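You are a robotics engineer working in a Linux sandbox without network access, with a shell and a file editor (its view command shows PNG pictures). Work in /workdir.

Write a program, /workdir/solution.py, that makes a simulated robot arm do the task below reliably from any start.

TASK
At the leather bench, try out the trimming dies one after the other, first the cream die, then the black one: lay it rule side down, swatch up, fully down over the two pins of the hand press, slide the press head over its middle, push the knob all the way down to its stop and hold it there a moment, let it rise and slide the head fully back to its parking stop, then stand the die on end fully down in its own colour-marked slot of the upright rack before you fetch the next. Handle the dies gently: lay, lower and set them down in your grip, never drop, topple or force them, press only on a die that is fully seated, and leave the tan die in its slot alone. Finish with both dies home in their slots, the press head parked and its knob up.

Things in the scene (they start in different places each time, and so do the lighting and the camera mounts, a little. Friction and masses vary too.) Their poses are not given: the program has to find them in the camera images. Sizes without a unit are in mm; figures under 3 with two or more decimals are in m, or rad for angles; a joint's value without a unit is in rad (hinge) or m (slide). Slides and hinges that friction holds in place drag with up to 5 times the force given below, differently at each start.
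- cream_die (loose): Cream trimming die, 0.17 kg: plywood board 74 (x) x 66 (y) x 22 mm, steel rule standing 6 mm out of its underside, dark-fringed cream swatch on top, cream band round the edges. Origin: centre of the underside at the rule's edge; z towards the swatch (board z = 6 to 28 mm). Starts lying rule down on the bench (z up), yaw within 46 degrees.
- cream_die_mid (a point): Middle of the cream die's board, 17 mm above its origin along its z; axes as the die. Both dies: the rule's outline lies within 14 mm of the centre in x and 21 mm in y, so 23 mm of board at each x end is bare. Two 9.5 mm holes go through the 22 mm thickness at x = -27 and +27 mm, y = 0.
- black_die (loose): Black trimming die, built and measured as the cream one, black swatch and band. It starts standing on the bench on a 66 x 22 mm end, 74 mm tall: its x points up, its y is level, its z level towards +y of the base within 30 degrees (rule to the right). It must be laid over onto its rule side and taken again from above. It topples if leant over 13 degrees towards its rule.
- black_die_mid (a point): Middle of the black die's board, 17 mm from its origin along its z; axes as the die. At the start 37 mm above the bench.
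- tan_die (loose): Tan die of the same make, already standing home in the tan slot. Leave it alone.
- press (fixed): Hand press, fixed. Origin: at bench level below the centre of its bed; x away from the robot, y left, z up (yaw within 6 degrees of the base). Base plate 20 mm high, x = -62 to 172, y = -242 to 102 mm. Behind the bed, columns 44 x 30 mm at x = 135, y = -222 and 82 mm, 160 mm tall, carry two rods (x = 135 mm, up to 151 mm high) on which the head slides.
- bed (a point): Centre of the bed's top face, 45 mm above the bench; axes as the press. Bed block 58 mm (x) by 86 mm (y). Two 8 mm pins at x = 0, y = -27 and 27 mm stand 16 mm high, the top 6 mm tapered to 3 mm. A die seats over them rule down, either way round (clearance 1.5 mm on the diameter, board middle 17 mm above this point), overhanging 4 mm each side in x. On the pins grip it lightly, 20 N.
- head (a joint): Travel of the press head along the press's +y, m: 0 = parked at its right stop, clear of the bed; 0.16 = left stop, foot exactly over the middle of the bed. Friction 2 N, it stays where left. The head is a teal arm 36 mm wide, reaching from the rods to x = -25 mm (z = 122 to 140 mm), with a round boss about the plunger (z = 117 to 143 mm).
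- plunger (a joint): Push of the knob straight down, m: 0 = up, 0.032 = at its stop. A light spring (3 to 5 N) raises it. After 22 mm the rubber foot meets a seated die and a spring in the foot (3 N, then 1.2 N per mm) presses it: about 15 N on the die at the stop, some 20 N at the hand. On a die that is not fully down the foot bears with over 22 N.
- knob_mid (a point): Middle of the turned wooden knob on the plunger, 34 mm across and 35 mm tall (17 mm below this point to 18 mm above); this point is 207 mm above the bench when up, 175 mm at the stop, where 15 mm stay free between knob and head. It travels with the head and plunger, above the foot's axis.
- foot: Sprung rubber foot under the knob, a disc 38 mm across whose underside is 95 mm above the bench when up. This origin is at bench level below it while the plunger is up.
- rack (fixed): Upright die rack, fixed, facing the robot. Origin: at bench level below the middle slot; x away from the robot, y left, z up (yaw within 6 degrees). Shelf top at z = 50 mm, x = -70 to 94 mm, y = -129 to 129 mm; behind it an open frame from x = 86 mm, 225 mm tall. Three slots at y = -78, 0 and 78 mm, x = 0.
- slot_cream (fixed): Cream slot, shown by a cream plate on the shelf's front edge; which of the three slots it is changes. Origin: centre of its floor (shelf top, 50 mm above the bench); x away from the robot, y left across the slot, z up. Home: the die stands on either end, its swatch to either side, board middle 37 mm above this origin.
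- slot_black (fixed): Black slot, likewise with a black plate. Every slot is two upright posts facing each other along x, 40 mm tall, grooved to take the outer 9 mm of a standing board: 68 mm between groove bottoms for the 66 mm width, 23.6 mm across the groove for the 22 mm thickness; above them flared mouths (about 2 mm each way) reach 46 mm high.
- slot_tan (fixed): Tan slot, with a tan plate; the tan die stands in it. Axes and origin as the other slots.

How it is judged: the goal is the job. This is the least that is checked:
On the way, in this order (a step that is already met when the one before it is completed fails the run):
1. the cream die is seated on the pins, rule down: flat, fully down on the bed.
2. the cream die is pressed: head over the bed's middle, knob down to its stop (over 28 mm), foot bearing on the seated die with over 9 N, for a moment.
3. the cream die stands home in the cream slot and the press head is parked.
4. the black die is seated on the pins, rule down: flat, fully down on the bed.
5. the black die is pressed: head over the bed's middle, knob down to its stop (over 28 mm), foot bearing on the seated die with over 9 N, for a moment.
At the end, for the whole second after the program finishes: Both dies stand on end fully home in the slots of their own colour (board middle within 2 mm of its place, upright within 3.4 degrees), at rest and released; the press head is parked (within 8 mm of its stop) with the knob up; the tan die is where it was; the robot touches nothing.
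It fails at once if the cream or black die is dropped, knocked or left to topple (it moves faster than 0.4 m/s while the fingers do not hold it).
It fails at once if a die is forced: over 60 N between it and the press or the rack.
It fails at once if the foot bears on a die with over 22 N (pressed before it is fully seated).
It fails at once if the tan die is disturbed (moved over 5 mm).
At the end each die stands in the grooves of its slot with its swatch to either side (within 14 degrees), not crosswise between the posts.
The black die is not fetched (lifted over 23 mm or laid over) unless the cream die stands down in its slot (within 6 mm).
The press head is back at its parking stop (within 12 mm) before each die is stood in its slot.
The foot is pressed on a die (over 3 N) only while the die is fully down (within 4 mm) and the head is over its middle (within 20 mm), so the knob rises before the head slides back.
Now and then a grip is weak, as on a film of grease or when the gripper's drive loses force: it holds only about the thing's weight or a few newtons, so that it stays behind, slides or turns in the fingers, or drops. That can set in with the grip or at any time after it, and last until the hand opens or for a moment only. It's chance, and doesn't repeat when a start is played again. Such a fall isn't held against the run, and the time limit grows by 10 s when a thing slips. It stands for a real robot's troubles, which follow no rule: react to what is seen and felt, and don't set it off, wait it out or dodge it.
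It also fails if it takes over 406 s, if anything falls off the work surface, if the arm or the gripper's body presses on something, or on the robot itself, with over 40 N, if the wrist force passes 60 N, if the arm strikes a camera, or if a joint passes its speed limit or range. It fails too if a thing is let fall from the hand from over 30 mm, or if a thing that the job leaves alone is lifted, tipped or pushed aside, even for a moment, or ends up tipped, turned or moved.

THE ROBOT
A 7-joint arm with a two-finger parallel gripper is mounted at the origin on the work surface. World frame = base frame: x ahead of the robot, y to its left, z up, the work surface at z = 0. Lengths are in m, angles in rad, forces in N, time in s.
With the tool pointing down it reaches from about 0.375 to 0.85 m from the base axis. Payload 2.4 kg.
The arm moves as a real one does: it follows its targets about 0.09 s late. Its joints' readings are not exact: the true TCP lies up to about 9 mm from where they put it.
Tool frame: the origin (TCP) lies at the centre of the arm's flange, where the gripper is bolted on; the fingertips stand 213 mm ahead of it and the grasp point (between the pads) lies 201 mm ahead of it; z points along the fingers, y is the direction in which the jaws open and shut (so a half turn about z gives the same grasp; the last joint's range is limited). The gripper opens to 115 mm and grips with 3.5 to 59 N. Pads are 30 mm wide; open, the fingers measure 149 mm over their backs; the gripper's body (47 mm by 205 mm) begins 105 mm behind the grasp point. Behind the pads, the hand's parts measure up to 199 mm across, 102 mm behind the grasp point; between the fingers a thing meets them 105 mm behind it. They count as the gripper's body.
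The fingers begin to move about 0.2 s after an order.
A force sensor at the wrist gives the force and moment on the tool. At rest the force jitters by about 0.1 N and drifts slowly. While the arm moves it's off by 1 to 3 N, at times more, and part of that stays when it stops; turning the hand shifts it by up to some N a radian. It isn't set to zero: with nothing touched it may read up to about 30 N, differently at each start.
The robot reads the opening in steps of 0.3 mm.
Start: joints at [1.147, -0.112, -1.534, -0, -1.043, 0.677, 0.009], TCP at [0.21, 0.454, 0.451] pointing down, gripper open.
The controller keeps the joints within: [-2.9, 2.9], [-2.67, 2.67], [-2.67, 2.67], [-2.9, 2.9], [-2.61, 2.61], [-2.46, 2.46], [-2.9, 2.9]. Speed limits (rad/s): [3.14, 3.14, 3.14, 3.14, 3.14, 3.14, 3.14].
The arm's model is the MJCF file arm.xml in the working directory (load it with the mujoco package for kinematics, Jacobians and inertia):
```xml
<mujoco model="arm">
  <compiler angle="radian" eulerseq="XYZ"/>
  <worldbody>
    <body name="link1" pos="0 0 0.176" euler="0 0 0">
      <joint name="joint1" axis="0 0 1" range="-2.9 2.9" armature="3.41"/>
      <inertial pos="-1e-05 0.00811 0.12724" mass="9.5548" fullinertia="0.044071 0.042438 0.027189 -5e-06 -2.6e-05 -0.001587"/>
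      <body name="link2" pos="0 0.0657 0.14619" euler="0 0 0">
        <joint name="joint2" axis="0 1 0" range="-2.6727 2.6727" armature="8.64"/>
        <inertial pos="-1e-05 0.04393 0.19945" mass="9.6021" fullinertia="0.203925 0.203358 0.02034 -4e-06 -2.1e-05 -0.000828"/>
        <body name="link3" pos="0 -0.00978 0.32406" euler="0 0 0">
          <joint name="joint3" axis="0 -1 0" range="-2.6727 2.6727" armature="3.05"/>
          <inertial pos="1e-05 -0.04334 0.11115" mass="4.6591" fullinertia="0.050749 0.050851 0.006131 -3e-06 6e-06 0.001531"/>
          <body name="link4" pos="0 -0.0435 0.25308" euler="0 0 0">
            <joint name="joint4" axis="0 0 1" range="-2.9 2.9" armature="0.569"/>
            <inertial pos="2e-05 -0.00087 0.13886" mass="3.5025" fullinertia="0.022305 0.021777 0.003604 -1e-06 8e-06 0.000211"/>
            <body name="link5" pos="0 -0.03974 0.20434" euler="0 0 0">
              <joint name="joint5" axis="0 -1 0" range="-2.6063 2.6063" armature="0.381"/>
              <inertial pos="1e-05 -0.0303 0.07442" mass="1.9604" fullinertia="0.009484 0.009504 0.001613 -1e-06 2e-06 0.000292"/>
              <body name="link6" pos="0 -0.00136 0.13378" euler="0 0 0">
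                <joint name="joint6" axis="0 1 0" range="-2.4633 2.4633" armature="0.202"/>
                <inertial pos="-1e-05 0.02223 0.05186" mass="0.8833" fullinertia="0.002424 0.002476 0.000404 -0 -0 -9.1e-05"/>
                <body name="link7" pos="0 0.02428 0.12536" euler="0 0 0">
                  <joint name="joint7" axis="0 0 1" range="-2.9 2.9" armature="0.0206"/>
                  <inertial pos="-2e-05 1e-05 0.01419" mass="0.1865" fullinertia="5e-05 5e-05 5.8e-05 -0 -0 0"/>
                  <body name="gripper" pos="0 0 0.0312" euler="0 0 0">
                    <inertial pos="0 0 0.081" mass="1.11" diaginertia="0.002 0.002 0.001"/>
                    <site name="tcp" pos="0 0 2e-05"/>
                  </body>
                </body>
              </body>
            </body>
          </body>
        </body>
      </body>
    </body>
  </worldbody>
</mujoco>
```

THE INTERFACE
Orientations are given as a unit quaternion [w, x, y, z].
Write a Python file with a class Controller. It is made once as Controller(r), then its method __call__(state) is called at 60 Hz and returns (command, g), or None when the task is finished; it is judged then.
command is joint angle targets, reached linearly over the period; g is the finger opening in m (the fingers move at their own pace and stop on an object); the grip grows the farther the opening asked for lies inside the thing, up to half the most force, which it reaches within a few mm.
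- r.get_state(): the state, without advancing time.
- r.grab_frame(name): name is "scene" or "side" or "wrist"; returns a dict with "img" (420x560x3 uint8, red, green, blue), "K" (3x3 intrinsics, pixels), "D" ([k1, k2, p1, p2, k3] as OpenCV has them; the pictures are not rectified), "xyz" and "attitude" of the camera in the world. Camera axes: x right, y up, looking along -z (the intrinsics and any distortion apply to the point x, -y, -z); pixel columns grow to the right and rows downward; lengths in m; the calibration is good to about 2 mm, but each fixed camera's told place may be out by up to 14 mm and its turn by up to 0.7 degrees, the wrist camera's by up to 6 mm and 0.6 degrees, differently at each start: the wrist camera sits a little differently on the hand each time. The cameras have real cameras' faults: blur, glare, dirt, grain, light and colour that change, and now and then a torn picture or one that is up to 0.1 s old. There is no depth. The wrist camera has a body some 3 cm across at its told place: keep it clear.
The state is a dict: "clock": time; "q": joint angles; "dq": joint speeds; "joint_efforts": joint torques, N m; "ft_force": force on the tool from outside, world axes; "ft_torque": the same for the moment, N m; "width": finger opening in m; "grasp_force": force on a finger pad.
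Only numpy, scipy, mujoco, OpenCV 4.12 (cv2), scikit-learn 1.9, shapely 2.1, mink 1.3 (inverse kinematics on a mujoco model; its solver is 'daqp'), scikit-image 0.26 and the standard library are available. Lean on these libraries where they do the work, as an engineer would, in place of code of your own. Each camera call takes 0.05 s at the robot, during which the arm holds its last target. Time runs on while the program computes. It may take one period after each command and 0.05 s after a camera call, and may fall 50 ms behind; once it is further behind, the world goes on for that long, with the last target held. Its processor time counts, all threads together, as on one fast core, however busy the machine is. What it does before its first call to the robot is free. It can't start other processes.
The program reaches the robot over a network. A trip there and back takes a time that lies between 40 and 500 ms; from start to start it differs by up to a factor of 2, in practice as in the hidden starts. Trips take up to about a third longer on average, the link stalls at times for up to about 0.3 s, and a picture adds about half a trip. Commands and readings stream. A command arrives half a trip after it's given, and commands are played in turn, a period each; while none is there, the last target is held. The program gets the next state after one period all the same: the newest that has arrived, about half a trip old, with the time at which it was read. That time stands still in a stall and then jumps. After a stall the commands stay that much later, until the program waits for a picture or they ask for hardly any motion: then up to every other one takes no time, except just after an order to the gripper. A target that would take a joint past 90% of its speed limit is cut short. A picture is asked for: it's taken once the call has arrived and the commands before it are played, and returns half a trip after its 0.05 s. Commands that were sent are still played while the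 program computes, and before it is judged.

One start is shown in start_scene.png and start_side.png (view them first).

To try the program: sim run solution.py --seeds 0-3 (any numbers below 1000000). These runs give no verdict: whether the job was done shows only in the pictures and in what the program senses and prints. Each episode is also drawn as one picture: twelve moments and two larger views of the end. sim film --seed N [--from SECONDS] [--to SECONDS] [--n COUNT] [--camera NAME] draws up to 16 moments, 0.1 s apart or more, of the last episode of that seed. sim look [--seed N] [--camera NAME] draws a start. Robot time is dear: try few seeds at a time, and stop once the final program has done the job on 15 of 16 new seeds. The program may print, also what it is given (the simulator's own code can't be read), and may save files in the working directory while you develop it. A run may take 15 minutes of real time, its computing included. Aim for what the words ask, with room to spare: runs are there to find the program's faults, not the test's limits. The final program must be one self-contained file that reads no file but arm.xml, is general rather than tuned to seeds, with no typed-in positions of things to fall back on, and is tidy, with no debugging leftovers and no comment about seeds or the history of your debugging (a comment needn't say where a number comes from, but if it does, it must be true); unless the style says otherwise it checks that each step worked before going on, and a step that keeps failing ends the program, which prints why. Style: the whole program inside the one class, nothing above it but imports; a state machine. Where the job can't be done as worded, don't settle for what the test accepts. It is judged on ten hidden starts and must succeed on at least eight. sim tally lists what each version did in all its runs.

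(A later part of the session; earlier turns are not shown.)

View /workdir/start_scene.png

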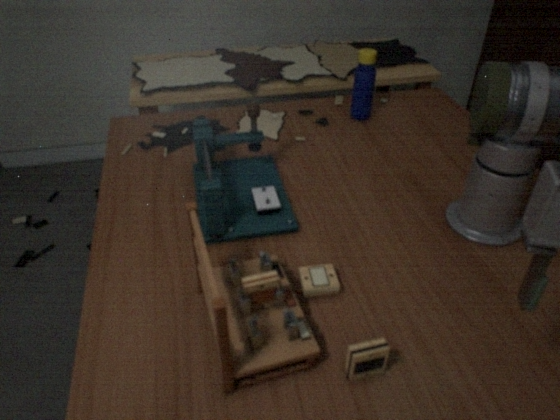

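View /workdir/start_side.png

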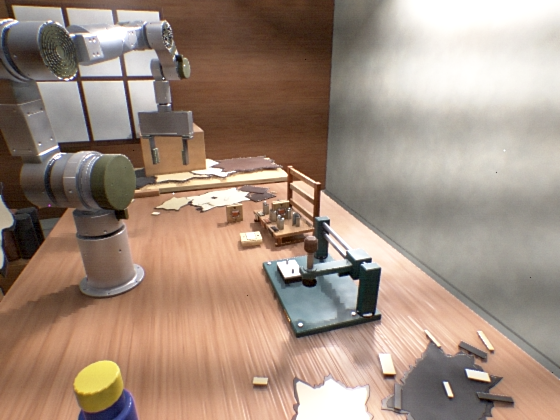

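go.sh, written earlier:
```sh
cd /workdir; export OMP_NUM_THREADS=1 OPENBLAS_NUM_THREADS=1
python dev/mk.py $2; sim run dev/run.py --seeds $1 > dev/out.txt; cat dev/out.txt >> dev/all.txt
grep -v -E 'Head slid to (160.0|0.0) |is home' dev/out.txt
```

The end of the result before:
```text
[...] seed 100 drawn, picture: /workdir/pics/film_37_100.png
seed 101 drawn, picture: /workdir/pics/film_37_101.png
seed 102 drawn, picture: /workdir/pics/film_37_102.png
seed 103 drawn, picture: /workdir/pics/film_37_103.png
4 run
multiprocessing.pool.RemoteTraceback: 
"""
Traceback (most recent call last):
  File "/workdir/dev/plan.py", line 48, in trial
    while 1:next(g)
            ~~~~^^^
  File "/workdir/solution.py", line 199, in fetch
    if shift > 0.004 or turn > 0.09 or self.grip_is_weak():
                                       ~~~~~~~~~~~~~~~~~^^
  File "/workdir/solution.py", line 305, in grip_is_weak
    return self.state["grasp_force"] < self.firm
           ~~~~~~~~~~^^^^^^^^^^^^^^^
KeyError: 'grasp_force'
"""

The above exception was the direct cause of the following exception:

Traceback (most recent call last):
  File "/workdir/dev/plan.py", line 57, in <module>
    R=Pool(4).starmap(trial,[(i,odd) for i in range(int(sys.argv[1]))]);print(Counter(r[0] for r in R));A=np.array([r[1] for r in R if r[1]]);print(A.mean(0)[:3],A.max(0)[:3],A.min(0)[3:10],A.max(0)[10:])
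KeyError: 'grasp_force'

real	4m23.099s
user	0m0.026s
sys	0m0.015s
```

```bash
cd /workdir; sim film --seed 100 --from 256 --to 284 --n 16 --camera wrist; cp $(ls -t pics/part_*_100.png | head -1) pics/a.png; sim run solution.py --seeds 104-107 | tee dev/final2.txt | grep -v -E 'Head slid to (160.0|0.0) |die is home'
```

View /workdir/pics/a.png

```text
picture: /workdir/pics/part_2_100.png
seed 104: ran (263.5 s, 3.81 s of it while the program computed)
  peaks (forces smoothed over 0.04 s; joint_speed as a share of its limit): {'wrist_N': 31.7, 'joint_speed': 0.59}
  printed:
    [ 46.6 s] The die stopped +0.9 mm from fully down.
    [ 71.8 s] Knob pushed 30.8 mm with 32 N.
    [105.6 s] The die met the bench -0.3 mm from the expected height.
    [130.1 s] The die stopped +0.9 mm from fully down.
    [150.8 s] The die met the bench +0.8 mm from the expected height.
    [174.8 s] The die stopped +0.7 mm from fully down.
    [199.7 s] Knob pushed 30.8 mm with 30 N.
    [233.7 s] The die met the bench -0.1 mm from the expected height.
    [258.5 s] The die stopped +0.9 mm from fully down.
    [262.0 s] Both dies are tried out and home, and the press is parked.
seed 105: ran (266.12 s, 4.11 s of it while the program computed)
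  peaks (forces smoothed over 0.04 s; joint_speed as a share of its limit): {'wrist_N': 30.83, 'joint_speed': 0.59}
  printed:
    [ 46.6 s] The die stopped +0.6 mm from fully down.
    [ 71.6 s] Knob pushed 31.1 mm with 30 N.
    [105.6 s] The die met the bench -0.0 mm from the expected height.
    [130.0 s] The die stopped +0.8 mm from fully down.
    [151.3 s] The die met the bench -0.6 mm from the expected height.
    [177.7 s] The die stopped +1.0 mm from fully down.
    [202.8 s] Knob pushed 31.1 mm with 30 N.
    [236.9 s] The die met the bench -0.4 mm from the expected height.
    [261.0 s] The die stopped +0.8 mm from fully down.
    [264.6 s] Both dies are tried out and home, and the press is parked.
seed 106: ran (265.02 s, 4.69 s of it while the program computed)
  peaks (forces smoothed over 0.04 s; joint_speed as a share of its limit): {'wrist_N': 30.49, 'joint_speed': 0.59}
  printed:
    [ 47.3 s] The die stopped +0.5 mm from fully down.
    [ 72.1 s] Knob pushed 31.2 mm with 30 N.
    [106.1 s] The die met the bench -0.1 mm from the expected height.
    [130.5 s] The die stopped +0.7 mm from fully down.
    [152.0 s] The die met the bench +1.2 mm from the expected height.
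    [177.4 s] The die stopped +1.2 mm from fully down.
    [202.2 s] Knob pushed 31.2 mm with 30 N.
    [235.5 s] The die met the bench +0.3 mm from the expected height.
    [260.1 s] The die stopped +0.9 mm from fully down.
    [263.6 s] Both dies are tried out and home, and the press is parked.
seed 107: ran (274.42 s, 4.31 s of it while the program computed)
  peaks (forces smoothed over 0.04 s; joint_speed as a share of its limit): {'wrist_N': 31.26, 'joint_speed': 0.59}
  printed:
    [ 49.5 s] The die stopped +0.9 mm from fully down.
    [ 74.2 s] Knob pushed 31.5 mm with 31 N.
    [108.4 s] The die met the bench -0.5 mm from the expected height.
    [132.9 s] The die stopped +0.7 mm from fully down.
    [155.3 s] The die met the bench -0.3 mm from the expected height.
    [184.9 s] The die stopped +0.7 mm from fully down.
    [209.6 s] Knob pushed 31.6 mm with 31 N.
    [244.0 s] The die met the bench -0.6 mm from the expected height.
    [269.3 s] The die stopped +0.4 mm from fully down.
    [272.9 s] Both dies are tried out and home, and the press is parked.
seed 104 drawn, picture: /workdir/pics/film_41_104.png
seed 105 drawn, picture: /workdir/pics/film_41_105.png
seed 106 drawn, picture: /workdir/pics/film_41_106.png
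seed 107 drawn, picture: /workdir/pics/film_41_107.png
4 run
```

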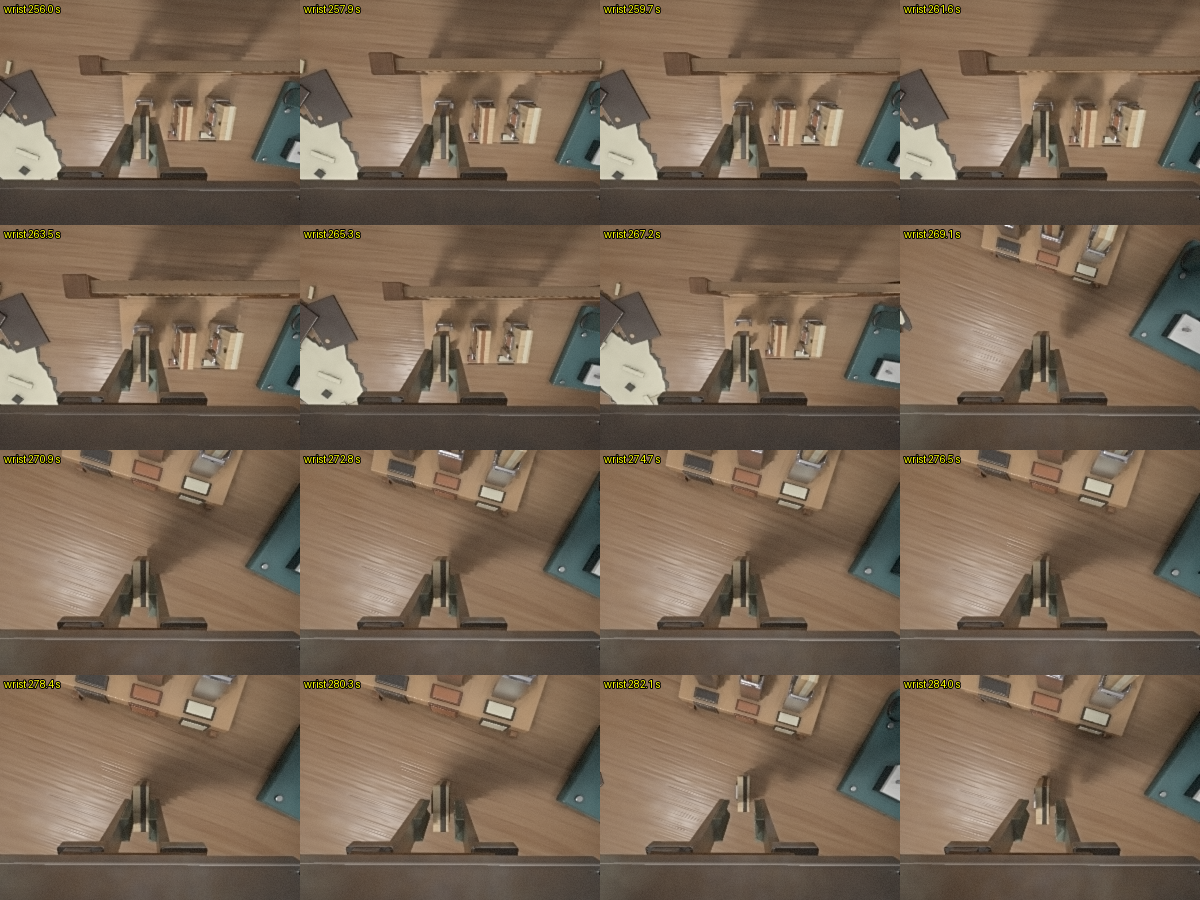

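```bash
cd /workdir; sim run solution.py --seeds 108-115 | tee dev/final3.txt | grep -v -E 'Head slid to (160.0|0.0) |die is home|printed|drawn'; md5sum solution.py
```

```text
seed 108: ran (268.85 s, 4.25 s of it while the program computed)
  peaks (forces smoothed over 0.04 s; joint_speed as a share of its limit): {'wrist_N': 31.99, 'joint_speed': 0.59}
    [ 47.8 s] The die stopped +0.5 mm from fully down.
    [ 72.5 s] Knob pushed 31.0 mm with 31 N.
    [106.7 s] The die met the bench -0.2 mm from the expected height.
    [130.3 s] The die stopped +0.8 mm from fully down.
    [152.9 s] The die met the bench +0.5 mm from the expected height.
    [179.9 s] The die stopped +0.8 mm from fully down.
    [204.5 s] Knob pushed 31.0 mm with 31 N.
    [238.3 s] The die met the bench -0.1 mm from the expected height.
    [263.7 s] The die stopped +0.7 mm from fully down.
    [267.3 s] Both dies are tried out and home, and the press is parked.
seed 109: ran (267.42 s, 4.17 s of it while the program computed)
  peaks (forces smoothed over 0.04 s; joint_speed as a share of its limit): {'wrist_N': 32.63, 'joint_speed': 0.59}
    [ 47.7 s] The die stopped +0.5 mm from fully down.
    [ 72.7 s] Knob pushed 31.2 mm with 32 N.
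    [106.8 s] The die met the bench -0.2 mm from the expected height.
    [131.1 s] The die stopped +1.0 mm from fully down.
    [152.1 s] The die met the bench +0.6 mm from the expected height.
    [178.9 s] The die stopped +1.0 mm from fully down.
    [203.8 s] Knob pushed 31.2 mm with 31 N.
    [237.3 s] The die met the bench -0.3 mm from the expected height.
    [262.3 s] The die stopped +0.7 mm from fully down.
    [265.9 s] Both dies are tried out and home, and the press is parked.
seed 110: ran (262.86 s, 3.69 s of it while the program computed)
  peaks (forces smoothed over 0.04 s; joint_speed as a share of its limit): {'wrist_N': 31.41, 'joint_speed': 0.59}
    [ 49.1 s] The die stopped +0.2 mm from fully down.
    [ 73.6 s] Knob pushed 30.7 mm with 31 N.
    [107.0 s] The die met the bench +0.2 mm from the expected height.
    [130.8 s] The die stopped +0.8 mm from fully down.
    [151.5 s] The die met the bench +0.9 mm from the expected height.
    [175.8 s] The die stopped +0.4 mm from fully down.
    [201.0 s] Knob pushed 30.7 mm with 30 N.
    [234.4 s] The die met the bench +0.3 mm from the expected height.
    [257.7 s] The die stopped +0.7 mm from fully down.
    [261.4 s] Both dies are tried out and home, and the press is parked.
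seed 111: ran (268.3 s, 4.04 s of it while the program computed)
  peaks (forces smoothed over 0.04 s; joint_speed as a share of its limit): {'wrist_N': 31.29, 'joint_speed': 0.6}
    [ 46.9 s] The die stopped +0.0 mm from fully down.
    [ 71.3 s] Knob pushed 31.4 mm with 31 N.
    [104.6 s] The die met the bench +0.4 mm from the expected height.
    [128.8 s] The die stopped +0.6 mm from fully down.
    [149.5 s] The die met the bench -1.0 mm from the expected height.
    [179.1 s] The die stopped +0.5 mm from fully down.
    [204.0 s] Knob pushed 31.4 mm with 30 N.
    [237.1 s] The die met the bench +0.3 mm from the expected height.
    [263.3 s] The die stopped -3.6 mm from fully down.
    [266.8 s] Both dies are tried out and home, and the press is parked.
seed 112: ran (303.99 s, 4.39 s of it while the program computed)
  peaks (forces smoothed over 0.04 s; joint_speed as a share of its limit): {'wrist_N': 33.12, 'joint_speed': 0.59}
    [ 51.2 s] The die stopped +0.8 mm from fully down.
    [ 76.0 s] Knob pushed 31.1 mm with 32 N.
    [110.4 s] The die met the bench +0.1 mm from the expected height.
    [134.2 s] The die stopped +0.8 mm from fully down.
    [137.0 s] stow: the die is not fully down
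    [161.3 s] The die stopped +1.9 mm from fully down.
    [166.8 s] fetch: the hand met something on its way
    [189.1 s] The die met the bench +1.0 mm from the expected height.
    [215.0 s] The die stopped +0.9 mm from fully down.
    [239.6 s] Knob pushed 31.1 mm with 32 N.
    [273.8 s] The die met the bench +0.1 mm from the expected height.
    [298.7 s] The die stopped +0.9 mm from fully down.
    [302.4 s] Both dies are tried out and home, and the press is parked.
seed 113: ran (264.19 s, 3.66 s of it while the program computed)
  peaks (forces smoothed over 0.04 s; joint_speed as a share of its limit): {'wrist_N': 29.9, 'joint_speed': 0.6}
    [ 48.5 s] The die stopped +1.0 mm from fully down.
    [ 73.4 s] Knob pushed 31.7 mm with 29 N.
    [107.5 s] The die met the bench -0.4 mm from the expected height.
    [132.4 s] The die stopped +0.5 mm from fully down.
    [153.2 s] The die met the bench +0.8 mm from the expected height.
    [177.1 s] The die stopped +1.0 mm from fully down.
    [202.1 s] Knob pushed 31.7 mm with 29 N.
    [235.9 s] The die met the bench +0.1 mm from the expected height.
    [259.1 s] The die stopped +0.5 mm from fully down.
    [262.7 s] Both dies are tried out and home, and the press is parked.
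seed 114: ran (168.95 s, 16.03 s of it while the program computed)
  peaks (forces smoothed over 0.04 s; joint_speed as a share of its limit): {'wrist_N': 6.55, 'joint_speed': 0.59}
    [ 30.7 s] calibrate: the tan die and the slots' plates do not agree
    [ 64.5 s] calibrate: the tan die and the slots' plates do not agree
    [ 98.3 s] calibrate: the tan die and the slots' plates do not agree
    [132.7 s] calibrate: the tan die and the slots' plates do not agree
    [166.8 s] calibrate: the tan die and the slots' plates do not agree
    [166.8 s] Giving up, as step 'calibrate' does not work: the tan die and the slots' plates do not agree
seed 115: ran (267.94 s, 3.8 s of it while the program computed)
  peaks (forces smoothed over 0.04 s; joint_speed as a share of its limit): {'wrist_N': 30.1, 'joint_speed': 0.6}
    [ 47.9 s] The die stopped +0.4 mm from fully down.
    [ 72.6 s] Knob pushed 31.3 mm with 30 N.
    [106.2 s] The die met the bench +0.2 mm from the expected height.
    [116.0 s] fetch: no firm grip on the die
    [134.9 s] The die stopped +0.6 mm from fully down.
    [156.1 s] The die met the bench +0.2 mm from the expected height.
    [181.6 s] The die stopped +0.8 mm from fully down.
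    [206.4 s] Knob pushed 31.3 mm with 29 N.
    [240.3 s] The die met the bench -0.3 mm from the expected height.
    [262.9 s] The die stopped +1.1 mm from fully down.
    [266.4 s] Both dies are tried out and home, and the press is parked.
8 run
0d94b36104f6f9668b75cd57bedb8e1b  solution.py
```

```bash
cd /workdir; sim film --seed 112 --from 133 --to 172 --n 16 --camera wrist; cp $(ls -t pics/part_*_112.png | head -1) pics/c.png; sim film --seed 112 --from 163 --to 169 --n 12 --camera scene; cp $(ls -t pics/part_*_112.png | head -1) pics/d.png
cat > dev/short.py <<'E'

Logged=Controller
class Controller(Logged):
    MAX_SETBACKS=2
    def read_slots(s,v):
        try: super().read_slots(v)
        except s.Setback: raise s.Setback('slots')
    def turn(s):
        if s.die=='black': raise s.Setback('enough')
        return (yield from super().turn())
E
bash dev/go.sh 112,114 dev/short.py
```

View /workdir/pics/c.png

View /workdir/pics/d.png

```text
picture: /workdir/pics/part_3_112.png
picture: /workdir/pics/part_4_112.png
seed 112: ran (192.14 s, 5.08 s of it while the program computed)
  peaks (forces smoothed over 0.04 s; joint_speed as a share of its limit): {'wrist_N': 31.94, 'joint_speed': 0.59}
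  printed:
    id 4809711
    [ 51.9 s] The die stopped +0.8 mm from fully down.
    [ 76.7 s] Knob pushed 31.2 mm with 32 N.
    [111.8 s] The die met the bench +0.1 mm from the expected height.
    [135.5 s] The die stopped +0.9 mm from fully down.
    [138.4 s] stow: the die is not fully down
    [152.0 s] fetch: the die slips in the fingers
    [166.1 s] The die met the bench -1.6 mm from the expected height.
    [187.6 s] The die stopped +0.6 mm from fully down.
    [190.6 s] stow: the die is not fully down
    [190.6 s] Giving up, as step 'stow' does not work: the die is not fully down
seed 114: ran (33.25 s, 3.53 s of it while the program computed)
  peaks (forces smoothed over 0.04 s; joint_speed as a share of its limit): {'wrist_N': 7.37, 'joint_speed': 0.59}
  printed:
    id 4807763
    [ 31.1 s] calibrate: slots
    [ 31.1 s] Giving up, as step 'calibrate' does not work: slots
seed 112 drawn, picture: /workdir/pics/film_51_112.png
seed 114 drawn, picture: /workdir/pics/film_51_114.png
2 run
```

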